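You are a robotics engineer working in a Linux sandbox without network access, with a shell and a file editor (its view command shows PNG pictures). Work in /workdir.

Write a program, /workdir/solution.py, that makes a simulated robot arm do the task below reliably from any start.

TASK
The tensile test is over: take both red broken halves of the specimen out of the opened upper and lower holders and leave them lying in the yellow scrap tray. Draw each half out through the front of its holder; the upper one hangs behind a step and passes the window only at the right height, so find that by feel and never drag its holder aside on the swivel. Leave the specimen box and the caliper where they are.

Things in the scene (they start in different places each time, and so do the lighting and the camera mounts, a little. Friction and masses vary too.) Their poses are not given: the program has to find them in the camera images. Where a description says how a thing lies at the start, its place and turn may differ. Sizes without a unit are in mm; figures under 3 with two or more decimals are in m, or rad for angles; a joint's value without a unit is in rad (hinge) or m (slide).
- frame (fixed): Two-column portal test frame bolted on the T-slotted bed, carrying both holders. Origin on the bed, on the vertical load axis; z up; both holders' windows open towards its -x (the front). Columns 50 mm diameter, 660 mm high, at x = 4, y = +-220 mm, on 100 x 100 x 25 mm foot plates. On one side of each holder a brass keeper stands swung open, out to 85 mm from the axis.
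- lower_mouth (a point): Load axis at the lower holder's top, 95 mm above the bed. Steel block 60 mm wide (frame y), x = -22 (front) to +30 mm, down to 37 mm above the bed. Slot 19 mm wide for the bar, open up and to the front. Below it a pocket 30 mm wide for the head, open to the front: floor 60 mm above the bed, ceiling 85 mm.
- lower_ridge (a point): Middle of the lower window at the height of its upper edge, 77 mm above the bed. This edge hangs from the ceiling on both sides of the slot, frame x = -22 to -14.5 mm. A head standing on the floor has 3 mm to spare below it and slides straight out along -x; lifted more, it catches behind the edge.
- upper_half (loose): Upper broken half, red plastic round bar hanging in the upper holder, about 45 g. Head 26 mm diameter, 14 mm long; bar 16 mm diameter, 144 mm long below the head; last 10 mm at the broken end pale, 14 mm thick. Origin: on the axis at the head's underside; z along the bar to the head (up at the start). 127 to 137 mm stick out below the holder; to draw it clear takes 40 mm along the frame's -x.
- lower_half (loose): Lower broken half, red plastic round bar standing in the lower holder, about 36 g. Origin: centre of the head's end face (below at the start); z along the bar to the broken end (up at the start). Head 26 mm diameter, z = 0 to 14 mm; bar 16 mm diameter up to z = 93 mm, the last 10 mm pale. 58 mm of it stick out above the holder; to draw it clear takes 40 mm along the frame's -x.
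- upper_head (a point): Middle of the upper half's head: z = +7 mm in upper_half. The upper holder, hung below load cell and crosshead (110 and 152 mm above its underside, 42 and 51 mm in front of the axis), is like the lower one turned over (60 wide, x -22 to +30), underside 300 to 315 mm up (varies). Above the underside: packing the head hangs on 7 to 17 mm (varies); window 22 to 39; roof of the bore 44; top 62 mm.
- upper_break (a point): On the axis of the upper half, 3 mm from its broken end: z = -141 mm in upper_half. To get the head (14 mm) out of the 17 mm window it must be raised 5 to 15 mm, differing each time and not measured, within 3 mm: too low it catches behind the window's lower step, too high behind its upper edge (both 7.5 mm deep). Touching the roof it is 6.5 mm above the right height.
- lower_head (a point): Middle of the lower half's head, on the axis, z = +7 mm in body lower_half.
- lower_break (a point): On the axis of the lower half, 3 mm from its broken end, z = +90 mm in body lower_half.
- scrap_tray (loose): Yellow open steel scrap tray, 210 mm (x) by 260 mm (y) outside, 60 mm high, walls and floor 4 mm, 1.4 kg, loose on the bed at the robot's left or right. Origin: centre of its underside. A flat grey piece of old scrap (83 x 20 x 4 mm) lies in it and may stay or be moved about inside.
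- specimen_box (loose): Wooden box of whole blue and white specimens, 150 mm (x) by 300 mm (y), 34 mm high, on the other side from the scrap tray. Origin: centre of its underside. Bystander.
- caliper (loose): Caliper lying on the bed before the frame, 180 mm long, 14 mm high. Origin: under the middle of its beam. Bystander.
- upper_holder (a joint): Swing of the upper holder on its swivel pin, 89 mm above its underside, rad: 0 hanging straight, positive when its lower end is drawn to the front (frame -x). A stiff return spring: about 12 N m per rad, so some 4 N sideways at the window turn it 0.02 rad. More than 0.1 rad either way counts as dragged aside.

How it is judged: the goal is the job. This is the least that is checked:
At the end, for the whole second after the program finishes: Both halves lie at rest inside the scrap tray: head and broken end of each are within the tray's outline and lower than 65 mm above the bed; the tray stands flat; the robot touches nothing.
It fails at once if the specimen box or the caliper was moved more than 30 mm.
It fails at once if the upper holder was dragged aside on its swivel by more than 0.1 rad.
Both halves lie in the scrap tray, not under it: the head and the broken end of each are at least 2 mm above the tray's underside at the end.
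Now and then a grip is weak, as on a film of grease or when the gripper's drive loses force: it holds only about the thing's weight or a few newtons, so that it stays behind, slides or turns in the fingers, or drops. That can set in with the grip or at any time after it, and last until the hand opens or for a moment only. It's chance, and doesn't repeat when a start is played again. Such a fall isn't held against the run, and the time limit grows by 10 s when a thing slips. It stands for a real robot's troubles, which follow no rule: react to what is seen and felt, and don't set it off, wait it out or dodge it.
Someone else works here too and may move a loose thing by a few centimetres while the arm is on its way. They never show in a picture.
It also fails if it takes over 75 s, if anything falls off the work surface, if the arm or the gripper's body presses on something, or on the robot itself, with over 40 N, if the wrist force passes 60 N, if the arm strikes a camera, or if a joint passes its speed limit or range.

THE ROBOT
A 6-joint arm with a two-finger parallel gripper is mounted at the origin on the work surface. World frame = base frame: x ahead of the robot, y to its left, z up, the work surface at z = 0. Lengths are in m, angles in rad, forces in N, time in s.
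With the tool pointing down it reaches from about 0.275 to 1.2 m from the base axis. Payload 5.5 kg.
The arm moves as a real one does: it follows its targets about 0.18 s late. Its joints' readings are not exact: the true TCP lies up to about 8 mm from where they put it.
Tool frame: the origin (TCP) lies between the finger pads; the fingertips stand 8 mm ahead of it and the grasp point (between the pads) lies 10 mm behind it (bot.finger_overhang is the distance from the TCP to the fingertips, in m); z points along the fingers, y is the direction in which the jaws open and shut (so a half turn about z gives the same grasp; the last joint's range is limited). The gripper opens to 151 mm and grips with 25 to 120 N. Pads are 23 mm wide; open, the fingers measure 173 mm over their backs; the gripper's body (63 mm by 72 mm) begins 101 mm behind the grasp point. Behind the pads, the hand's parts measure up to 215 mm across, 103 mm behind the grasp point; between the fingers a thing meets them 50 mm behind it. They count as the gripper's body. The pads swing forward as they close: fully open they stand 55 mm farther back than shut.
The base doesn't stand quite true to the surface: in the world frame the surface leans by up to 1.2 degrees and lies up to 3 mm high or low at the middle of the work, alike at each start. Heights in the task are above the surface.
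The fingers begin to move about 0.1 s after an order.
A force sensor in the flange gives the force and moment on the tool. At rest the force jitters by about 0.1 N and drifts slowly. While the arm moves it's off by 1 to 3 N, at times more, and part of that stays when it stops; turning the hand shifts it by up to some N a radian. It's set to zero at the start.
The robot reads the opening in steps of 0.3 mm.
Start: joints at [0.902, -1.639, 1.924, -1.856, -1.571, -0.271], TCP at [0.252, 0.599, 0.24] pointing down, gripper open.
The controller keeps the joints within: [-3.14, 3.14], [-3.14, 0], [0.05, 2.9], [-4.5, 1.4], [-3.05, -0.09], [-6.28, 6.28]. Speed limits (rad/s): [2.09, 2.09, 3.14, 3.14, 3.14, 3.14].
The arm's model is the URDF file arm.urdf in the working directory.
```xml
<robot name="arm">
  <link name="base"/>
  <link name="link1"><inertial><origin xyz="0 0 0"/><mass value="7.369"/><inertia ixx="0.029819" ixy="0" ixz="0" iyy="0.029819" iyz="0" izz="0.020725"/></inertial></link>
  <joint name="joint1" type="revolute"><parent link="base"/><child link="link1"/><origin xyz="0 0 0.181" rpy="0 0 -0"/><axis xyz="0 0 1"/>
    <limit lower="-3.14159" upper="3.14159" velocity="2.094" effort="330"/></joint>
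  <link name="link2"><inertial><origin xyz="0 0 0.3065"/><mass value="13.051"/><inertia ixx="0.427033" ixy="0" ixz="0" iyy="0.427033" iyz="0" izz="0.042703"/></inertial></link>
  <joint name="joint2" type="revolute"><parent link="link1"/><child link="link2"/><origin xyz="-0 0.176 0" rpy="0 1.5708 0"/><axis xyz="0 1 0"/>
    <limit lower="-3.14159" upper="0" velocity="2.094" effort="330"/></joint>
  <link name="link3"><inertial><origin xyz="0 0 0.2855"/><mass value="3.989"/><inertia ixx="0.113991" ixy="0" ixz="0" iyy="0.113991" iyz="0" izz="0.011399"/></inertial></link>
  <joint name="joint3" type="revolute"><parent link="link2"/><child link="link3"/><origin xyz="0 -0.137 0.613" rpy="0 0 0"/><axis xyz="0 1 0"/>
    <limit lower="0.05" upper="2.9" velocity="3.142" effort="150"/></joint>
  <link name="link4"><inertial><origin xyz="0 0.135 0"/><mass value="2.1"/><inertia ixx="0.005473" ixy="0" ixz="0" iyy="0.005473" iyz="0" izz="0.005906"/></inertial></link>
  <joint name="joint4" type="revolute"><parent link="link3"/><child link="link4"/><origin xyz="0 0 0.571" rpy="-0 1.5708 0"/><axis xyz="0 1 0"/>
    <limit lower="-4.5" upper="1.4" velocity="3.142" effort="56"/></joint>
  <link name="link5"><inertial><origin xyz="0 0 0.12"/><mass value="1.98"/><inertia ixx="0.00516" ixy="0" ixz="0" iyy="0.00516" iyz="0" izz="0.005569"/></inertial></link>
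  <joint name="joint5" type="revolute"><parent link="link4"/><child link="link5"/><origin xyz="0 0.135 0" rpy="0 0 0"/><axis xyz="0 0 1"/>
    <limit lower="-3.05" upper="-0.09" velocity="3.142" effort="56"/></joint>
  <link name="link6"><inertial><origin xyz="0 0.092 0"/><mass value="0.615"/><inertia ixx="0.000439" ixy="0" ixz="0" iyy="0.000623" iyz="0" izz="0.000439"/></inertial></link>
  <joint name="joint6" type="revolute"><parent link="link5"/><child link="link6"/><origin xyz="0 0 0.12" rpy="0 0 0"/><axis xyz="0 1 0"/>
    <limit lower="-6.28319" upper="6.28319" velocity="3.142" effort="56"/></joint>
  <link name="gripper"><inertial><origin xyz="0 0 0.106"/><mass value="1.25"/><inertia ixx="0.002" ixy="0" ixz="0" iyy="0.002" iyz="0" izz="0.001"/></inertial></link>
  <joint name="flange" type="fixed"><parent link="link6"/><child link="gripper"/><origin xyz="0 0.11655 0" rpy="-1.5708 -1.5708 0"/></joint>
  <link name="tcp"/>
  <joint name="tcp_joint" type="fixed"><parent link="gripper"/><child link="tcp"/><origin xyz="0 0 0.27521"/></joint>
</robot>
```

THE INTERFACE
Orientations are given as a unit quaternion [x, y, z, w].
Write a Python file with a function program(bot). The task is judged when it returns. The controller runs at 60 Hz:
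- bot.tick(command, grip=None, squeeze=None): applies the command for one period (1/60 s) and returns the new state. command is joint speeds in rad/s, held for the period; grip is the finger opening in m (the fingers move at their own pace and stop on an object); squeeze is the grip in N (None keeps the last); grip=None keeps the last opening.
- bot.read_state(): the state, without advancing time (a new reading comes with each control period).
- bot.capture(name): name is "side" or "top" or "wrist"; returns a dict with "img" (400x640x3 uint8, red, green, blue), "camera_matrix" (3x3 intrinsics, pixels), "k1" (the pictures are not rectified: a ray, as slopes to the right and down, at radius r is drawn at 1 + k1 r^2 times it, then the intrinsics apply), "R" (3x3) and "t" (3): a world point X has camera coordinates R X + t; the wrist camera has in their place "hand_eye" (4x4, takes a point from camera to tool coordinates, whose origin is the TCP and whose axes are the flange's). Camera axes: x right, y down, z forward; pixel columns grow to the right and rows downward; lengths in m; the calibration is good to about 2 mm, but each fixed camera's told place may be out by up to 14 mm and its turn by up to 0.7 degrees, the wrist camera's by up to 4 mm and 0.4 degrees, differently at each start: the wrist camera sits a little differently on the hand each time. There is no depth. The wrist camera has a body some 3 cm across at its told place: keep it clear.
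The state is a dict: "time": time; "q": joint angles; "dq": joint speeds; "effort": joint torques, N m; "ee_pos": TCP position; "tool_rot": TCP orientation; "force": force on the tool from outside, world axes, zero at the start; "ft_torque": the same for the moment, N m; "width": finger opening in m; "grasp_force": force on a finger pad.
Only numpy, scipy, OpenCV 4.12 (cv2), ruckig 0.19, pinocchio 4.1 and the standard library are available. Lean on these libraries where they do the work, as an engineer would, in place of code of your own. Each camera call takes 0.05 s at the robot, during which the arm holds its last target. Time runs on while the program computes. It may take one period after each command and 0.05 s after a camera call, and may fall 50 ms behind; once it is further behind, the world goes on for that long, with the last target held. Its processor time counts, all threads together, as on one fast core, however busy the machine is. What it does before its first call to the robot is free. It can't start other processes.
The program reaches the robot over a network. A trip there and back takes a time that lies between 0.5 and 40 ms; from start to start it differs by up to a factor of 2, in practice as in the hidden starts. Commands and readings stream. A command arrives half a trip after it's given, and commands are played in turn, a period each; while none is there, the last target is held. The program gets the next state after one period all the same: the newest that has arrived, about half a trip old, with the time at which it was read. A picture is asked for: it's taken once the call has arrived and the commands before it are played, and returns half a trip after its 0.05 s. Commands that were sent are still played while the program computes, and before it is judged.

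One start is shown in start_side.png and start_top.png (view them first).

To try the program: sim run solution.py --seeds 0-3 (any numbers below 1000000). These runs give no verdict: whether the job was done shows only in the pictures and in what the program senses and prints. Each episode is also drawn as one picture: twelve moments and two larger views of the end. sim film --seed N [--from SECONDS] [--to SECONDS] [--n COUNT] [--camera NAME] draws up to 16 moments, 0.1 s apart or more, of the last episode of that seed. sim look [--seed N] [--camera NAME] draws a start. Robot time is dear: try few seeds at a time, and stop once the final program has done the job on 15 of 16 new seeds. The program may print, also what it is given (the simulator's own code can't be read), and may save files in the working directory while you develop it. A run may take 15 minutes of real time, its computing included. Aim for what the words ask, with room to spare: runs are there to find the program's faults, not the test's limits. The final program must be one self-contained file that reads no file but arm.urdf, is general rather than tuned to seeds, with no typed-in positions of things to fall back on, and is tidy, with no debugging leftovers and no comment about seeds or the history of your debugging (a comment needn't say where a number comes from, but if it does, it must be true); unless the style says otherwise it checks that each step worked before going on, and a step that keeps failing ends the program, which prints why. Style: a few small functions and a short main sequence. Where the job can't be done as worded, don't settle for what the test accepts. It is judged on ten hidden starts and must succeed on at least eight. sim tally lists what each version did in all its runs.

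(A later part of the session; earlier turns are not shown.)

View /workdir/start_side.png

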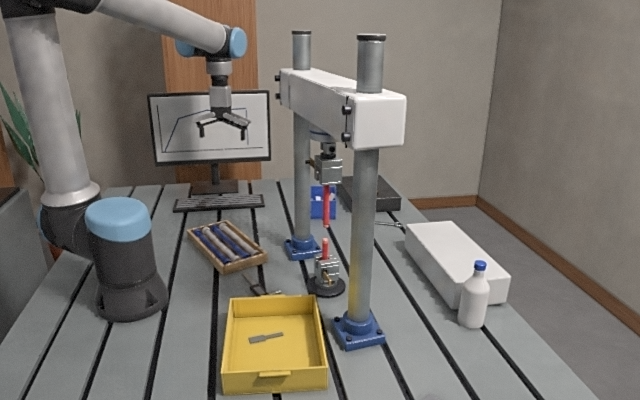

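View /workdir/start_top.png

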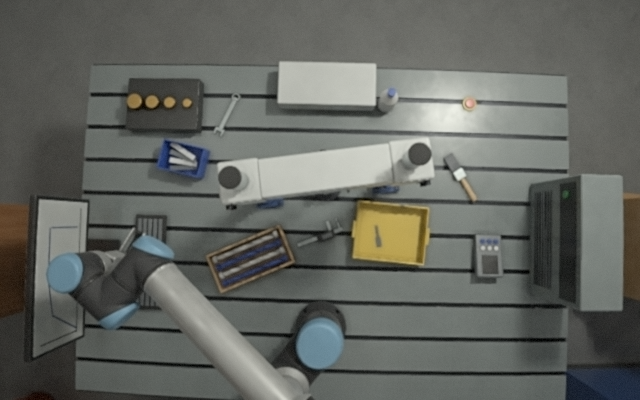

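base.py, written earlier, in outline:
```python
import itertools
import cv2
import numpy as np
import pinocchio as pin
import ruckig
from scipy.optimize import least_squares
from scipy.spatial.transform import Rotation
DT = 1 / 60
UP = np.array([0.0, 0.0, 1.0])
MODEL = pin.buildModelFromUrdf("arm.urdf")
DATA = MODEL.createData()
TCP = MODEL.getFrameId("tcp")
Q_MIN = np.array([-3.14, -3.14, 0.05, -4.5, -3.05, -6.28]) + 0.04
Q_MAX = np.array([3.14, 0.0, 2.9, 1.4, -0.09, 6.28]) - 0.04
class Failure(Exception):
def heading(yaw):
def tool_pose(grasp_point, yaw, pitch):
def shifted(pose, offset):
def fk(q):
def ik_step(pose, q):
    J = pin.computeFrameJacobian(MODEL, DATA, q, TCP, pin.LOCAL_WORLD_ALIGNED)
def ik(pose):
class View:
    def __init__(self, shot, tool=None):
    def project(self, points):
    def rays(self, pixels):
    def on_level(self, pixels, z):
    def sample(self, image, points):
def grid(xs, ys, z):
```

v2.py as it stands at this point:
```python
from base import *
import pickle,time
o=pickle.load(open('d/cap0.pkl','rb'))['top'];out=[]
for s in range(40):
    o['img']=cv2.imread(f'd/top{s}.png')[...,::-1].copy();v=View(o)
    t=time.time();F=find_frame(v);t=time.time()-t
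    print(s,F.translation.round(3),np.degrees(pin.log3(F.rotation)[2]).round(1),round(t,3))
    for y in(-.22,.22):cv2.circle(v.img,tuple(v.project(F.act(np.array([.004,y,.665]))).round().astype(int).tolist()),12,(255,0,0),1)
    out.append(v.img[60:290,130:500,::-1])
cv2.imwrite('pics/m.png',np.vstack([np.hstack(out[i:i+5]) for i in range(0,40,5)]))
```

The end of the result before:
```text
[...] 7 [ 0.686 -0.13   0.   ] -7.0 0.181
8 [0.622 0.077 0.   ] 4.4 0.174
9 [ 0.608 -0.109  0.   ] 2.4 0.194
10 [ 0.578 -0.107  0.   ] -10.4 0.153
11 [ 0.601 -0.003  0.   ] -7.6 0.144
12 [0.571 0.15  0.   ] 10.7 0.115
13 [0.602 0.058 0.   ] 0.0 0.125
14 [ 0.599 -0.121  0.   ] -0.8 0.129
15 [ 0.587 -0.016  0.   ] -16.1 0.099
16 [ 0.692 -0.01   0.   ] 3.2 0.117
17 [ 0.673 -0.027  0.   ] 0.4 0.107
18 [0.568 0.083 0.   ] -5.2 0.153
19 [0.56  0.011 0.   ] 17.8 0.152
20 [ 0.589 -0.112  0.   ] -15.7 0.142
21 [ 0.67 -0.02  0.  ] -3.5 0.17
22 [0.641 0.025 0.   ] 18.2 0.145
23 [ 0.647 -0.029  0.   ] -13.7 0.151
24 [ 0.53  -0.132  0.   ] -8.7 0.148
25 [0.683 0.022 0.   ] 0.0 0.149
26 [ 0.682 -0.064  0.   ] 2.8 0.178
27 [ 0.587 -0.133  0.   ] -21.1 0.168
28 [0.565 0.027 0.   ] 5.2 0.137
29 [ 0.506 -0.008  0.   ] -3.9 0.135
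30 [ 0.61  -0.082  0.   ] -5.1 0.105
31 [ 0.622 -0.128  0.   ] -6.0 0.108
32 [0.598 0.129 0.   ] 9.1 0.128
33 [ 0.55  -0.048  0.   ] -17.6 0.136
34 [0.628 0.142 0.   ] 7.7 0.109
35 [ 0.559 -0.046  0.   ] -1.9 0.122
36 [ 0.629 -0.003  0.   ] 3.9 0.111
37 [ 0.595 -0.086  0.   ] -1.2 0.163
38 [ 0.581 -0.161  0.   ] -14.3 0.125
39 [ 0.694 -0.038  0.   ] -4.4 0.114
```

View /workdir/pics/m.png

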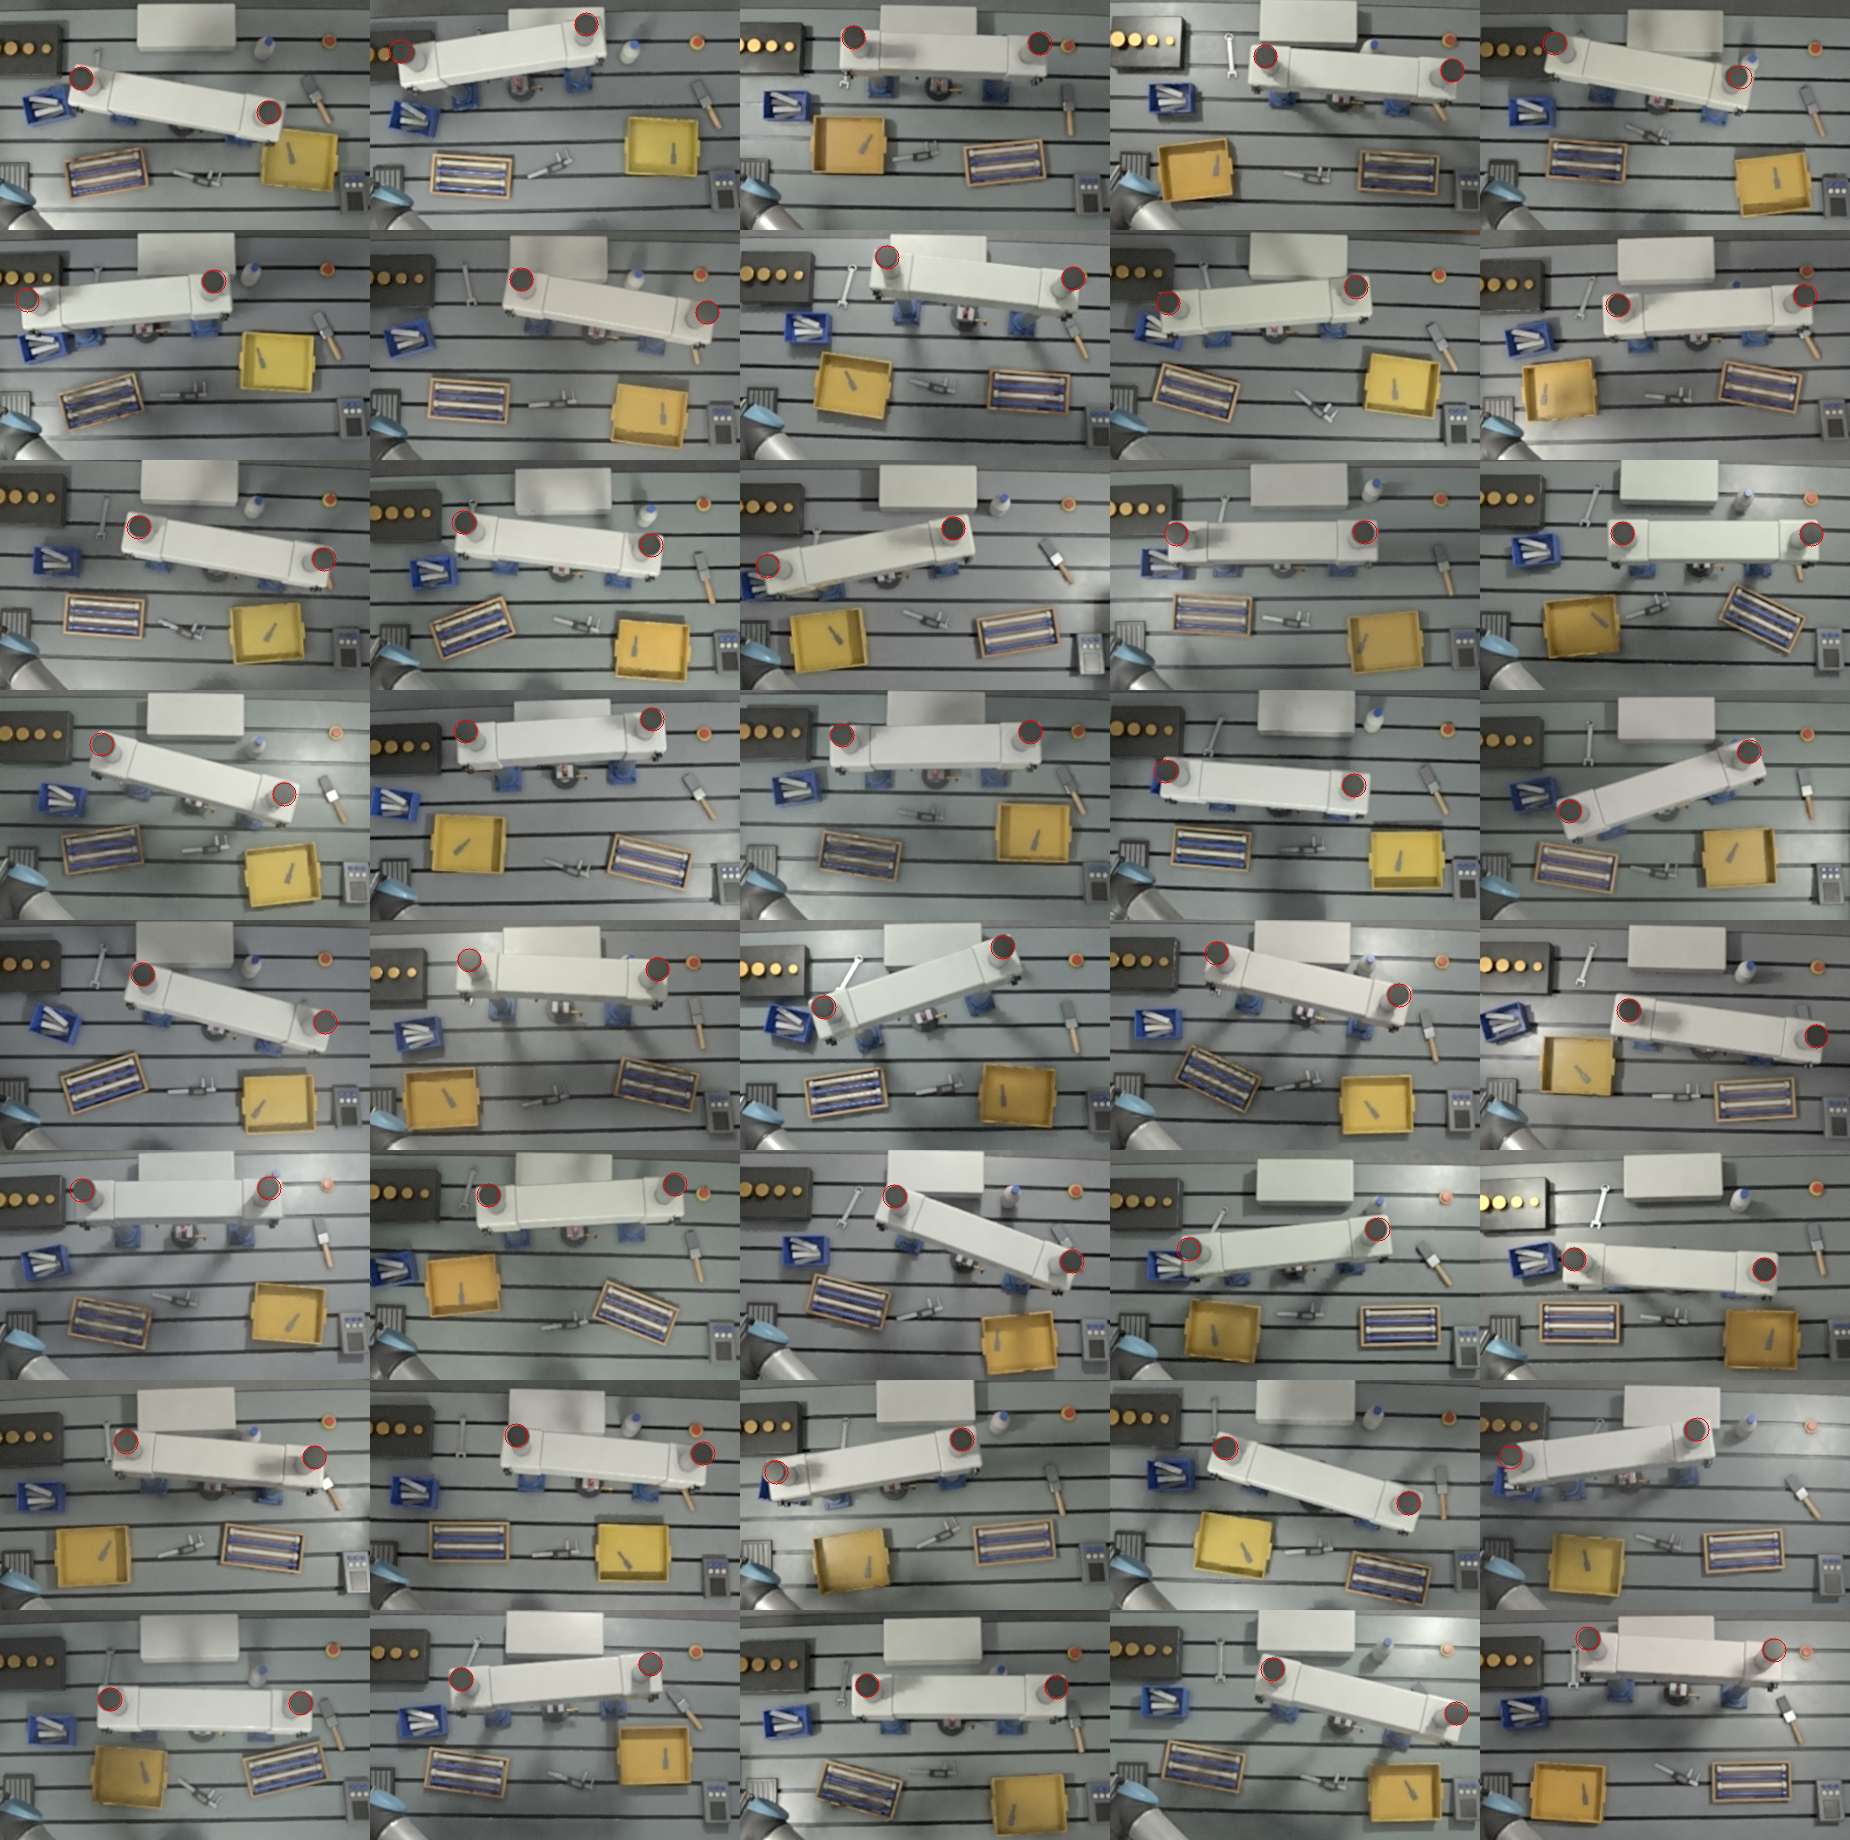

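```bash
cd /workdir; cat > arm.py <<'E'


class Arm:
    def __init__(self, bot):
        self.bot = bot
        self.state = bot.read_state()
        self.q = np.array(self.state["q"], float)

    def tick(self, q=None, **hand):
        q = self.q if q is None else q
        self.state = self.bot.tick((q - self.q) / DT, **hand)
        self.q = q

    def wait(self, seconds):
        for _ in range(round(seconds / DT)):
            self.tick()

    def look(self, name="wrist"):
        shot = self.bot.capture(name)
        self.tick()
        return View(shot, fk(np.array(self.state["q"])))

    def swing(self, goal):
        move = ruckig.InputParameter(6)
        move.current_position, move.target_position = self.q, goal
        move.max_velocity = [1.2, 1.2, 1.6, 1.8, 1.8, 2.2]
        move.max_acceleration = [2.5, 2.5, 3.5, 4, 4, 6]
        move.max_jerk = [20] * 6
        move.synchronization = ruckig.Synchronization.Phase
        path = ruckig.Trajectory(6)
        ruckig.Ruckig(6).calculate(move, path)
        for t in np.arange(DT, path.duration + DT, DT):
            self.tick(np.array(path.at_time(min(t, path.duration))[0]))
    def line(self, off, T):
        P=fk(self.q)
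        for s in np.linspace(0,1,int(T/DT)):
            s=s*s*(3-2*s)
            self.tick(self.q+ik_step(shifted(P,off*s),self.q))

def program(bot):
    a=Arm(bot)
    F=find_frame(a.look('top'));yaw=pin.log3(F.rotation)[2];o=F.translation
    print(o,yaw)
    a.look();a.tick(grip=0.05,squeeze=25)
    p=fk(a.q).translation;b=np.arctan2(p[1],p[0])
    qs=[ik(tool_pose(o-0.1*heading(yaw+d)+.23*UP,yaw+d,1.05)) for d in (-.45,.45)]
    print(qs)
    h=ik(tool_pose(.4*heading(b)+.25*UP,b,1.4));print(h)
    h[5]=(a.q[5]+qs[0][5])/2
    a.swing(h)
    for q in qs:
        a.swing(q);a.wait(.5);a.look();print(a.q-a.state['q'])
    q=ik(tool_pose(o-0.05*heading(yaw)+.25*UP,yaw,.8));print(q)
    a.swing(q);a.wait(.5);a.look()
    a.tick(grip=.016);a.wait(1);a.look();a.look('side')
    a.tick(grip=.0);a.wait(.6);a.look()
    a.line(.02*UP,2);a.wait(.5);a.line(-.01*heading(yaw),1);a.wait(.5);a.line(-.02*UP,.7);a.wait(.7)
E
cat > hook.py <<'E'


import pickle as _pk, builtins as _b, traceback as _tb
_prog=program
class _Bot:
    def __init__(s,b): s.b=b;s.log=[];s.shots=[];s.finger_overhang=b.finger_overhang;s.st=b.read_state();s.q=np.array(s.st['q']);s.msgs=[]
    def read_state(s): return s.b.read_state()
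    def tick(s,c,**k):
        s.st=s.b.tick(c,**k);s.q=s.q+np.array(c)/60;s.log.append(dict(s.st,qc=s.q,**k));return s.st
    def capture(s,n):
        o=s.b.capture(n);s.shots.append(dict(o,name=n,st=s.st));return o
def program(bot):
    b=_Bot(bot)
    def pr(*a): _b.print('[%.1f]'%b.st['time'],*a)
    globals()['print']=pr
    np.set_printoptions(precision=4,suppress=True)
    try: _prog(b)
    except Exception: _b.print(_tb.format_exc())
    k='%04d'%(abs(b.shots[0]['t'][0]+b.shots[0]['t'][2])*1e6%1e4)
    _b.print('LOG',k)
    _pk.dump((b.log,b.shots),open(f'd/run_{k}.pkl','wb'))
E
cat > sh.py <<'E'
import pickle,sys,cv2,numpy as np
log,shots=pickle.load(open(f'd/run_{sys.argv[1]}.pkl','rb'))
idx=[int(a) for a in sys.argv[2:]] or range(len(shots))
im=[]
for i in idx:
    s=shots[i];m=s['img'][...,::-1].copy();cv2.putText(m,f"{i} t={s['st']['time']:.1f} w={s['st']['width']*1e3:.1f}",(5,18),0,.6,(0,255,0),2);im.append(m)
n=3 if len(im)>4 else 2
im+=[im[0]*0]*(-len(im)%n)
cv2.imwrite('pics/m.png',np.vstack([np.hstack(im[i:i+n]) for i in range(0,len(im),n)]))
E
cat base.py arm.py hook.py > dev.py; sim run dev.py --seeds 0; python3 -c "import matplotlib"
```

```text
seed 0: ran (15.56 s, 0.07 s of it while the program computed)
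  peaks (forces smoothed over 0.04 s; joint_speed as a share of its limit): {'wrist_N': 2.38, 'joint_speed': 0.69}
  printed:
    [0.1] [0.5511 0.0253 0.    ] -0.1907555511952648
    [0.2] [array([ 0.0755, -2.1097,  2.4557, -2.3251, -1.9036, -2.4949]), array([-0.8637, -2.4519,  2.52  , -1.8823, -1.1057, -4.2066])]
    [0.2] [ 0.627  -2.2866  2.3477 -1.7782 -1.4824 -3.6811]
    [3.2] [-0.      0.      0.     -0.      0.     -0.0001]
    [5.3] [-0.     -0.      0.      0.0001  0.0001 -0.0001]
    [5.3] [-0.4094 -2.3929  2.6714 -2.608  -1.4191 -3.2997]
    LOG 7203
seed 0 drawn, picture: /workdir/pics/film_14_0.png
1 run
Traceback (most recent call last):
  File "<string>", line 1, in <module>
    import matplotlib
ModuleNotFoundError: No module named 'matplotlib'
```

```bash
cd /workdir; python3 sh.py 7203 2 3 4 5 6 7
cat > lg.py <<'E'
import pickle,sys,numpy as np
from base import fk
np.set_printoptions(precision=1,suppress=True,linewidth=200,floatmode='fixed')
log,shots=pickle.load(open(f'd/run_{sys.argv[1]}.pkl','rb'))
a,b,n=float(sys.argv[2]),float(sys.argv[3]),int(sys.argv[4])
for s in [s for s in log if a<=s['time']<=b][::n]:
    print('%.2f'%s['time'],s['ee_pos']*1e3,(fk(s['qc']).translation-s['ee_pos'])*1e3,'F',s['force'],'M',s['ft_torque']*10,'w %.1f g %.1f'%(s['width']*1e3,s['grasp_force']))
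E
python3 lg.py 7203 0 16 8
```

View /workdir/pics/m.png

```text
0.07 [251.8 599.3 240.0] [-0.0 -0.0 -0.0] F [-0.0  0.0 -0.2] M [0.0 0.0 0.0] w 150.8 g 0.0
0.33 [251.8 599.2 240.0] [-0.9 -2.6 -0.5] F [ 0.0  0.4 -0.4] M [ 0.5 -0.2  0.0] w 150.2 g 0.0
0.47 [251.3 596.8 239.6] [ -2.8 -24.4  -3.6] F [-0.9  1.9 -0.5] M [ 2.9  0.2 -0.1] w 135.5 g 0.0
0.60 [249.2 579.6 237.4] [-10.7 -44.9   2.6] F [ 0.2  2.0 -0.5] M [ 3.3 -1.8 -0.2] w 114.4 g 0.0
0.73 [242.0 547.3 239.6] [-17.5 -50.6  17.3] F [ 0.1  1.4 -2.4] M [ 1.4 -2.4 -0.1] w 87.8 g 0.0
0.87 [230.0 510.7 252.6] [-21.9 -49.9  17.0] F [-1.2  0.3 -0.8] M [-0.8 -0.6 -0.1] w 66.0 g 0.0
1.00 [214.7 474.5 266.1] [-24.4 -46.7   9.4] F [-2.4  0.5  0.1] M [-2.6  1.1  0.1] w 50.0 g 0.0
1.13 [197.5 440.4 274.2] [-24.2 -41.4  -4.8] F [-3.4  0.4  0.9] M [-4.2  2.7  0.1] w 50.0 g 0.0
1.27 [180.2 410.1 271.9] [-19.4 -32.9 -23.0] F [-5.7 -1.1  2.1] M [-6.0  4.9  0.2] w 50.0 g 0.0
1.40 [166.3 386.3 256.8] [-10.5 -15.8 -16.5] F [-6.0 -0.8 -0.4] M [-7.6  5.9  0.2] w 50.0 g 0.0
1.53 [158.6 374.3 244.8] [-1.8 -4.9 -6.5] F [-6.5 -1.5 -0.2] M [-7.2  5.3  0.2] w 50.0 g 0.0
1.67 [157.8 370.3 239.6] [ 22.6 -11.2 -12.8] F [-6.6 -0.2  0.9] M [-4.6  6.6  0.4] w 50.0 g 0.0
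1.80 [174.6 362.4 230.9] [ 62.9 -25.9  -9.3] F [-8.3 -0.3 -0.1] M [-3.7  8.7  0.7] w 50.0 g 0.0
1.93 [219.4 345.0 223.9] [ 80.5 -42.4  -3.8] F [-6.1  0.2  0.3] M [-2.2  8.3  0.5] w 50.0 g 0.0
2.07 [277.7 316.3 220.8] [ 78.7 -56.6   0.1] F [-6.1 -1.3 -1.7] M [-1.2  8.8  0.1] w 50.0 g 0.0
2.20 [335.5 277.3 220.5] [ 70.2 -68.3   3.2] F [-7.8 -1.0 -1.7] M [ 0.6 10.6 -0.0] w 50.0 g 0.0
2.33 [387.5 229.6 222.4] [ 58.7 -77.6   5.9] F [-5.7 -0.5 -2.5] M [ 2.3 12.2 -0.1] w 50.0 g 0.0
2.47 [431.3 175.2 226.3] [ 39.8 -73.1   4.4] F [-5.7 -3.0 -2.6] M [ 3.4 12.6 -0.7] w 50.0 g 0.0
2.60 [461.0 123.8 228.9] [ 14.0 -41.1  -6.8] F [-5.6 -6.1 -2.8] M [ 3.2 12.2 -1.8] w 50.0 g 0.0
2.73 [471.9  93.9 224.5] [  3.0 -11.8  -3.1] F [-5.4 -5.2 -4.7] M [ 5.7 14.2 -2.0] w 50.0 g 0.0
2.87 [474.2  84.7 221.9] [ 0.7 -2.6 -0.6] F [-6.8 -4.8 -3.2] M [ 7.7 14.8 -1.6] w 50.0 g 0.0
3.00 [474.8  82.6 221.4] [ 0.1 -0.6 -0.1] F [-6.2 -4.1 -3.2] M [ 8.4 14.6 -1.3] w 50.0 g 0.0
3.13 [474.9  82.2 221.4] [ 0.0 -0.1 -0.0] F [-6.1 -3.6 -3.6] M [ 8.6 14.6 -1.3] w 50.0 g 0.0
3.33 [474.9  82.1 221.4] [-1.3 -0.3 -1.1] F [-5.9 -3.8 -3.4] M [ 8.6 14.7 -1.3] w 50.0 g 0.0
3.46 [473.8  81.8 220.5] [-9.4 -2.6 -4.1] F [-6.2 -2.9 -2.5] M [ 9.2 14.1 -0.7] w 50.0 g 0.0
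3.59 [467.1  80.1 217.3] [-13.5  -3.0  -9.0] F [-6.2 -2.9 -3.2] M [ 8.9 14.1 -0.9] w 50.0 g 0.0
3.73 [457.5  77.4 210.7] [ -9.7 -12.8  -9.5] F [-7.6 -3.3 -2.8] M [ 8.3 14.3 -0.7] w 50.0 g 0.0
3.86 [450.2  67.9 203.5] [ -5.2 -22.3  -6.1] F [-7.1 -3.8 -2.3] M [ 5.8 13.4 -0.8] w 50.0 g 0.0
3.99 [446.0  51.8 198.5] [ -1.7 -23.6  -1.8] F [-7.6 -4.2 -1.4] M [ 2.5 12.8 -1.2] w 50.0 g 0.0
4.12 [444.4  34.6 196.7] [  1.9 -23.3   2.9] F [-7.1 -7.4 -2.5] M [-0.2 12.6 -1.3] w 50.0 g 0.0
4.26 [445.3  17.9 198.1] [  5.6 -22.2   7.6] F [-6.7 -8.1 -2.3] M [-2.3 13.0 -1.5] w 50.0 g 0.0
4.39 [448.8   2.6 203.0] [ 8.9 -9.7 11.9] F [-7.6 -8.3 -3.0] M [-5.4 14.5 -2.3] w 50.0 g 0.0
4.53 [454.5  -4.2 210.8] [ 5.8  2.7 11.1] F [-6.6 -9.4 -3.0] M [-7.4 15.6 -2.6] w 50.0 g 0.0
4.66 [458.4  -2.8 218.3] [0.8 3.6 3.0] F [-6.7 -9.8 -3.3] M [-7.2 17.0 -2.3] w 50.0 g 0.0
4.79 [459.1  -0.4 220.8] [0.1 1.3 0.5] F [-7.0 -9.4 -4.0] M [-6.9 18.2 -2.0] w 50.0 g 0.0
4.92 [459.2   0.5 221.2] [0.0 0.3 0.1] F [-6.4 -9.2 -3.9] M [-7.2 18.0 -1.9] w 50.0 g 0.0
5.06 [459.2   0.8 221.3] [ 0.0  0.1 -0.0] F [-6.4 -9.2 -4.1] M [-7.2 18.0 -2.1] w 50.0 g 0.0
5.19 [459.2   0.9 221.3] [-0.0  0.0 -0.0] F [-6.6 -9.4 -3.7] M [-7.4 17.9 -2.1] w 50.0 g 0.0
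5.38 [459.2   0.9 221.3] [-1.3  1.1 -4.9] F [-6.4 -9.2 -3.4] M [-7.3 17.8 -2.0] w 50.0 g 0.0
5.52 [458.3   1.6 217.8] [ -4.2   3.5 -15.9] F [ -6.4 -10.4  -1.7] M [-7.9 16.5 -2.3] w 50.0 g 0.0
5.65 [455.7   3.8 206.9] [ 6.1  2.4 -6.6] F [-7.1 -9.7 -2.8] M [-7.9 18.3 -2.2] w 50.0 g 0.0
5.78 [459.8   5.2 201.6] [18.3  0.4  9.5] F [-6.8 -9.6 -3.4] M [-5.6 18.8 -2.0] w 50.0 g 0.0
5.92 [472.6   4.9 207.3] [22.3  3.9 20.5] F [-6.2 -9.6 -3.6] M [-3.9 19.2 -2.5] w 50.0 g 0.0
6.05 [488.7   6.9 221.0] [20.3 10.6 26.2] F [-6.7 -8.1 -3.9] M [-1.3 20.5 -2.4] w 50.0 g 0.0
6.18 [503.4  13.7 238.7] [ 9.7 15.1 16.1] F [-6.2 -7.8 -3.3] M [ 0.6 21.2 -2.4] w 50.0 g 0.0
6.32 [510.6  24.0 249.7] [-1.4  9.1 -5.0] F [-6.5 -6.8 -2.8] M [ 2.7 22.1 -1.6] w 50.0 g 0.0
6.45 [510.1  30.8 246.9] [-1.3  2.6 -4.1] F [-6.3 -6.1 -4.8] M [ 3.3 25.1 -1.5] w 50.0 g 0.0
6.58 [509.1  33.0 243.7] [-0.3  0.5 -0.9] F [-6.0 -6.7 -4.3] M [ 3.0 24.6 -2.1] w 50.0 g 0.0
6.72 [508.9  33.4 243.0] [-0.1  0.1 -0.2] F [-6.1 -6.7 -4.2] M [ 2.8 24.3 -2.1] w 50.0 g 0.0
6.85 [508.8  33.4 242.9] [-0.0  0.0 -0.0] F [-5.8 -6.6 -4.2] M [ 2.7 24.3 -2.2] w 50.0 g 0.0
7.05 [508.8  33.4 242.9] [-0.0  0.0 -0.0] F [-6.0 -6.7 -4.1] M [ 2.7 24.3 -2.3] w 50.0 g 0.0
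7.18 [508.8  33.4 242.9] [-0.0  0.0 -0.0] F [-6.2 -6.4 -4.2] M [ 2.7 24.2 -2.2] w 37.0 g 0.0
7.32 [508.8  33.4 242.8] [-0.0 -0.0 -0.0] F [-6.1 -6.5 -4.3] M [ 2.7 24.3 -2.2] w 16.6 g 0.0
7.45 [508.8  33.4 242.9] [-0.0  0.0 -0.0] F [-5.9 -6.5 -4.1] M [ 2.7 24.3 -2.2] w 15.9 g 0.0
7.58 [508.8  33.4 242.9] [-0.0 -0.0 -0.0] F [-5.9 -6.5 -4.1] M [ 2.6 24.3 -2.3] w 15.9 g 0.0
7.72 [508.8  33.4 242.9] [-0.0  0.0 -0.0] F [-5.8 -6.3 -4.2] M [ 2.7 24.4 -2.2] w 15.9 g 0.0
7.85 [508.8  33.4 242.9] [-0.0  0.0 -0.0] F [-6.1 -6.5 -4.3] M [ 2.8 24.2 -2.3] w 15.9 g 0.0
7.98 [508.8  33.4 242.8] [-0.0  0.0 -0.0] F [-5.9 -6.5 -4.4] M [ 2.7 24.2 -2.1] w 15.9 g 0.0
8.24 [508.8  33.4 242.8] [-0.0 -0.0 -0.0] F [-6.1 -6.4 -4.0] M [ 2.8 24.3 -2.3] w 15.9 g 0.0
8.38 [508.8  33.4 242.9] [-0.0  0.0 -0.0] F [-5.9 -6.3 -4.6] M [ 2.7 24.4 -2.2] w 1.0 g 0.0
8.51 [508.8  33.4 242.9] [-0.0  0.0 -0.0] F [-6.0 -6.3 -4.3] M [ 2.8 24.3 -2.3] w 0.0 g 0.0
8.64 [508.8  33.4 242.9] [-0.0  0.0 -0.0] F [-6.2 -6.4 -4.2] M [ 2.8 24.3 -2.1] w 0.0 g 0.0
8.78 [508.8  33.4 242.9] [-0.0 -0.0 -0.0] F [-5.6 -6.5 -4.3] M [ 2.7 24.2 -2.1] w 0.0 g 0.0
8.97 [508.8  33.4 242.9] [-0.0 -0.0  0.1] F [-6.1 -6.5 -4.1] M [ 2.8 24.5 -2.3] w -0.0 g 0.0
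9.10 [508.8  33.4 242.9] [-0.0 -0.0  0.7] F [-6.1 -6.3 -4.3] M [ 2.7 24.4 -2.2] w -0.0 g 0.0
9.23 [508.8  33.4 243.4] [-0.0 -0.0  1.2] F [-6.2 -6.6 -4.2] M [ 2.6 24.3 -2.2] w 0.0 g 0.0
9.37 [508.8  33.4 244.3] [ 0.0 -0.0  1.7] F [-5.4 -6.6 -4.5] M [ 2.7 24.2 -2.2] w -0.0 g 0.0
9.50 [508.8  33.4 245.5] [-0.0  0.0  2.1] F [-5.8 -6.9 -5.1] M [ 2.6 24.4 -2.2] w -0.0 g 0.0
9.63 [508.8  33.4 247.0] [-0.0 -0.0  2.4] F [-5.8 -7.0 -4.8] M [ 2.6 24.5 -2.4] w -0.0 g 0.0
9.77 [508.8  33.4 248.8] [-0.0  0.0  2.6] F [-6.4 -7.2 -4.6] M [ 2.5 24.5 -2.4] w 0.0 g 0.0
9.90 [508.8  33.4 250.7] [-0.0 -0.0  2.7] F [-6.1 -7.0 -4.4] M [ 2.6 24.4 -2.4] w 0.0 g 0.0
10.03 [508.8  33.4 252.7] [-0.0  0.0  2.7] F [-6.3 -6.7 -5.2] M [ 2.6 24.5 -2.3] w 0.0 g 0.0
10.17 [508.8  33.4 254.7] [-0.0 -0.0  2.6] F [-5.8 -6.3 -4.7] M [ 2.7 24.3 -2.2] w -0.0 g 0.0
10.30 [508.8  33.4 256.6] [-0.0  0.0  2.4] F [-5.5 -7.2 -4.6] M [ 2.7 24.4 -2.3] w 0.0 g 0.0
10.43 [508.8  33.4 258.4] [-0.0 -0.0  2.1] F [-5.7 -6.9 -5.0] M [ 2.6 24.2 -2.2] w 0.0 g 0.0
10.57 [508.8  33.4 260.0] [-0.0  0.0  1.7] F [-6.0 -6.9 -4.8] M [ 2.7 24.2 -2.2] w -0.0 g 0.0
10.70 [508.8  33.4 261.3] [-0.0 -0.0  1.2] F [-5.4 -6.8 -4.5] M [ 2.7 24.2 -2.2] w 0.0 g 0.0
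10.83 [508.8  33.4 262.2] [-0.0  0.0  0.6] F [-6.0 -6.8 -4.3] M [ 2.7 24.2 -2.2] w 0.0 g 0.0
10.97 [508.8  33.4 262.7] [-0.0  0.0  0.1] F [-6.0 -6.5 -4.6] M [ 2.8 24.4 -2.2] w 0.0 g 0.0
11.10 [508.8  33.4 262.8] [-0.0  0.0 -0.0] F [-5.9 -6.9 -4.8] M [ 2.8 24.3 -2.2] w 0.0 g 0.0
11.23 [508.8  33.4 262.8] [-0.0 -0.0 -0.0] F [-5.9 -6.5 -5.0] M [ 2.8 24.4 -2.2] w 0.0 g 0.0
11.37 [508.8  33.4 262.8] [-0.0  0.0 -0.0] F [-6.2 -6.7 -4.8] M [ 2.8 24.4 -2.3] w 0.0 g 0.0
11.50 [508.8  33.4 262.8] [-0.5  0.1 -0.0] F [-6.1 -6.6 -5.0] M [ 2.9 24.4 -2.2] w -0.0 g 0.0
11.63 [508.5  33.5 262.8] [-1.4  0.3 -0.0] F [-6.2 -6.8 -4.3] M [ 2.7 24.3 -2.3] w 0.0 g 0.0
11.77 [507.5  33.7 262.9] [-2.2  0.4 -0.0] F [-5.7 -7.0 -4.7] M [ 2.7 24.3 -2.3] w 0.0 g 0.0
11.90 [505.9  34.0 262.9] [-2.6  0.5 -0.1] F [-4.8 -7.0 -4.9] M [ 2.5 24.1 -2.1] w 0.0 g 0.0
12.03 [504.0  34.3 262.8] [-2.6  0.5 -0.0] F [-5.2 -7.4 -5.1] M [ 2.6 24.3 -2.2] w 0.0 g 0.0
12.17 [502.2  34.7 262.8] [-2.3  0.4 -0.0] F [-5.5 -7.0 -4.9] M [ 2.7 24.2 -2.3] w 0.0 g 0.0
12.30 [500.5  35.0 262.8] [-1.5  0.3 -0.0] F [-6.1 -6.3 -4.7] M [ 2.8 24.4 -2.2] w 0.0 g 0.0
12.43 [499.5  35.2 262.9] [-0.5  0.1 -0.0] F [-6.0 -6.4 -4.4] M [ 2.8 24.3 -2.2] w -0.0 g 0.0
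12.57 [499.1  35.3 262.9] [-0.1  0.0 -0.0] F [-5.4 -6.4 -4.5] M [ 2.7 24.2 -2.2] w -0.0 g 0.0
12.70 [499.0  35.3 262.8] [-0.0  0.0 -0.0] F [-5.2 -6.5 -4.5] M [ 2.8 24.2 -2.0] w 0.0 g 0.0
12.83 [499.0  35.3 262.8] [-0.0  0.0 -0.0] F [-5.2 -6.5 -4.3] M [ 2.7 24.0 -2.0] w 0.0 g 0.0
12.97 [499.0  35.3 262.9] [-0.0  0.0 -1.2] F [-5.4 -6.7 -4.1] M [ 2.7 24.0 -2.1] w 0.0 g 0.0
13.10 [499.0  35.3 262.1] [-0.0  0.0 -4.6] F [-5.2 -6.3 -4.3] M [ 2.7 23.8 -2.1] w -0.0 g 0.0
13.23 [499.1  35.3 258.9] [-0.1  0.0 -7.1] F [-5.7 -6.9 -4.1] M [ 2.5 24.0 -2.2] w -0.0 g 0.0
13.37 [499.0  35.3 253.8] [-0.0  0.0 -7.4] F [-6.2 -6.7 -3.8] M [ 2.5 24.2 -2.3] w -0.0 g 0.0
13.50 [499.0  35.3 248.5] [-0.0  0.0 -5.4] F [-6.2 -6.3 -4.0] M [ 2.8 24.4 -2.3] w 0.0 g 0.0
13.63 [499.0  35.3 244.6] [ 0.0 -0.0 -1.8] F [-5.9 -7.6 -4.7] M [ 2.5 24.7 -2.4] w -0.0 g 0.0
13.77 [499.0  35.3 243.2] [ 0.0 -0.0 -0.4] F [-5.5 -7.0 -4.2] M [ 2.7 24.3 -2.2] w 0.0 g 0.0
13.90 [499.0  35.3 242.9] [-0.0 -0.0 -0.1] F [-5.8 -6.8 -3.9] M [ 2.7 24.1 -2.1] w 0.0 g 0.0
14.03 [499.0  35.3 242.9] [-0.0 -0.0 -0.0] F [-5.8 -6.6 -3.9] M [ 2.6 24.2 -2.2] w 0.0 g 0.0
14.17 [499.0  35.3 242.9] [-0.0  0.0 -0.0] F [-5.8 -6.6 -3.9] M [ 2.6 24.2 -2.4] w 0.0 g 0.0
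```

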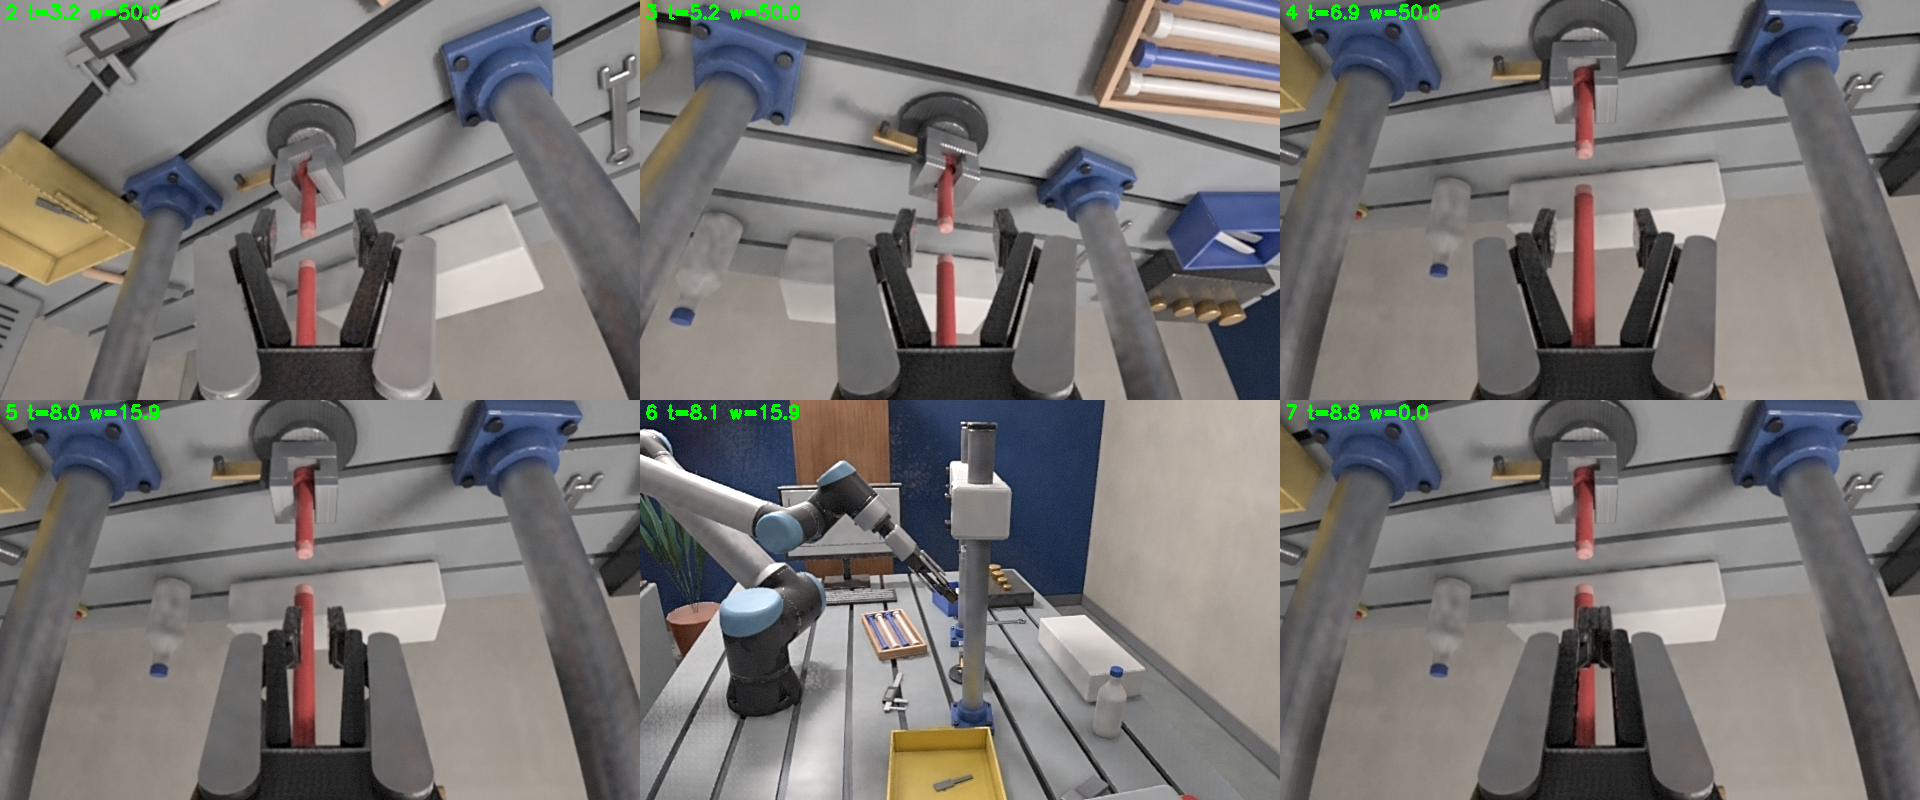

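```bash
cd /workdir; cat > v3.py <<'E'
from base import *
import pickle
log,shots=pickle.load(open('d/run_7203.pkl','rb'))
o=np.array([.555,.036,0]);out=[]
for i in (2,3,4):
    v=View(shots[i],fk(shots[i]['st']['q']))
    s=np.cross(UP,o-v.eye);s/=np.linalg.norm(s)
    G=o+np.arange(.3,.05,-.0005)[:,None,None]*UP+np.arange(-.04,.04,.0005)[None,:,None]*s
    im=v.sample(v.img,G);f=im.astype('f4');r=(f[...,0]-f[...,1:].max(2))/(f[...,0]+15)
    out+=[im[...,::-1],cv2.cvtColor((r.clip(0,1)*255).astype('u1'),8)]
    print(r.max(1)[200:360:4].round(2))
m=np.max([shots[i]['img'] for i in (2,3)],0)
cv2.imwrite('pics/m.png',np.vstack([np.hstack(out),cv2.resize(m[190:360,195:435,::-1],None,fx=4,fy=4)]))
E
python3 v3.py
```

View /workdir/pics/m.png

```text
[0.27 0.25 0.2  0.11 0.06 0.06 0.04 0.04 0.04 0.04 0.04 0.04 0.04 0.09
 0.15 0.21 0.25 0.25 0.24 0.25 0.26 0.28 0.35 0.44 0.51 0.51 0.51 0.51
 0.5  0.5  0.5  0.49 0.49 0.48 0.48 0.48 0.47 0.47 0.46 0.46]
[0.5  0.5  0.49 0.45 0.36 0.28 0.25 0.22 0.16 0.06 0.04 0.05 0.05 0.06
 0.06 0.04 0.04 0.04 0.05 0.08 0.15 0.2  0.24 0.24 0.24 0.25 0.29 0.29
 0.3  0.35 0.44 0.48 0.5  0.5  0.5  0.5  0.49 0.49 0.48 0.49]
[0.45 0.3  0.27 0.26 0.21 0.09 0.04 0.04 0.03 0.04 0.03 0.03 0.02 0.01
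 0.01 0.03 0.11 0.18 0.23 0.25 0.24 0.24 0.28 0.29 0.34 0.4  0.47 0.52
 0.53 0.53 0.53 0.52 0.52 0.52 0.52 0.52 0.52 0.52 0.51 0.52]
```

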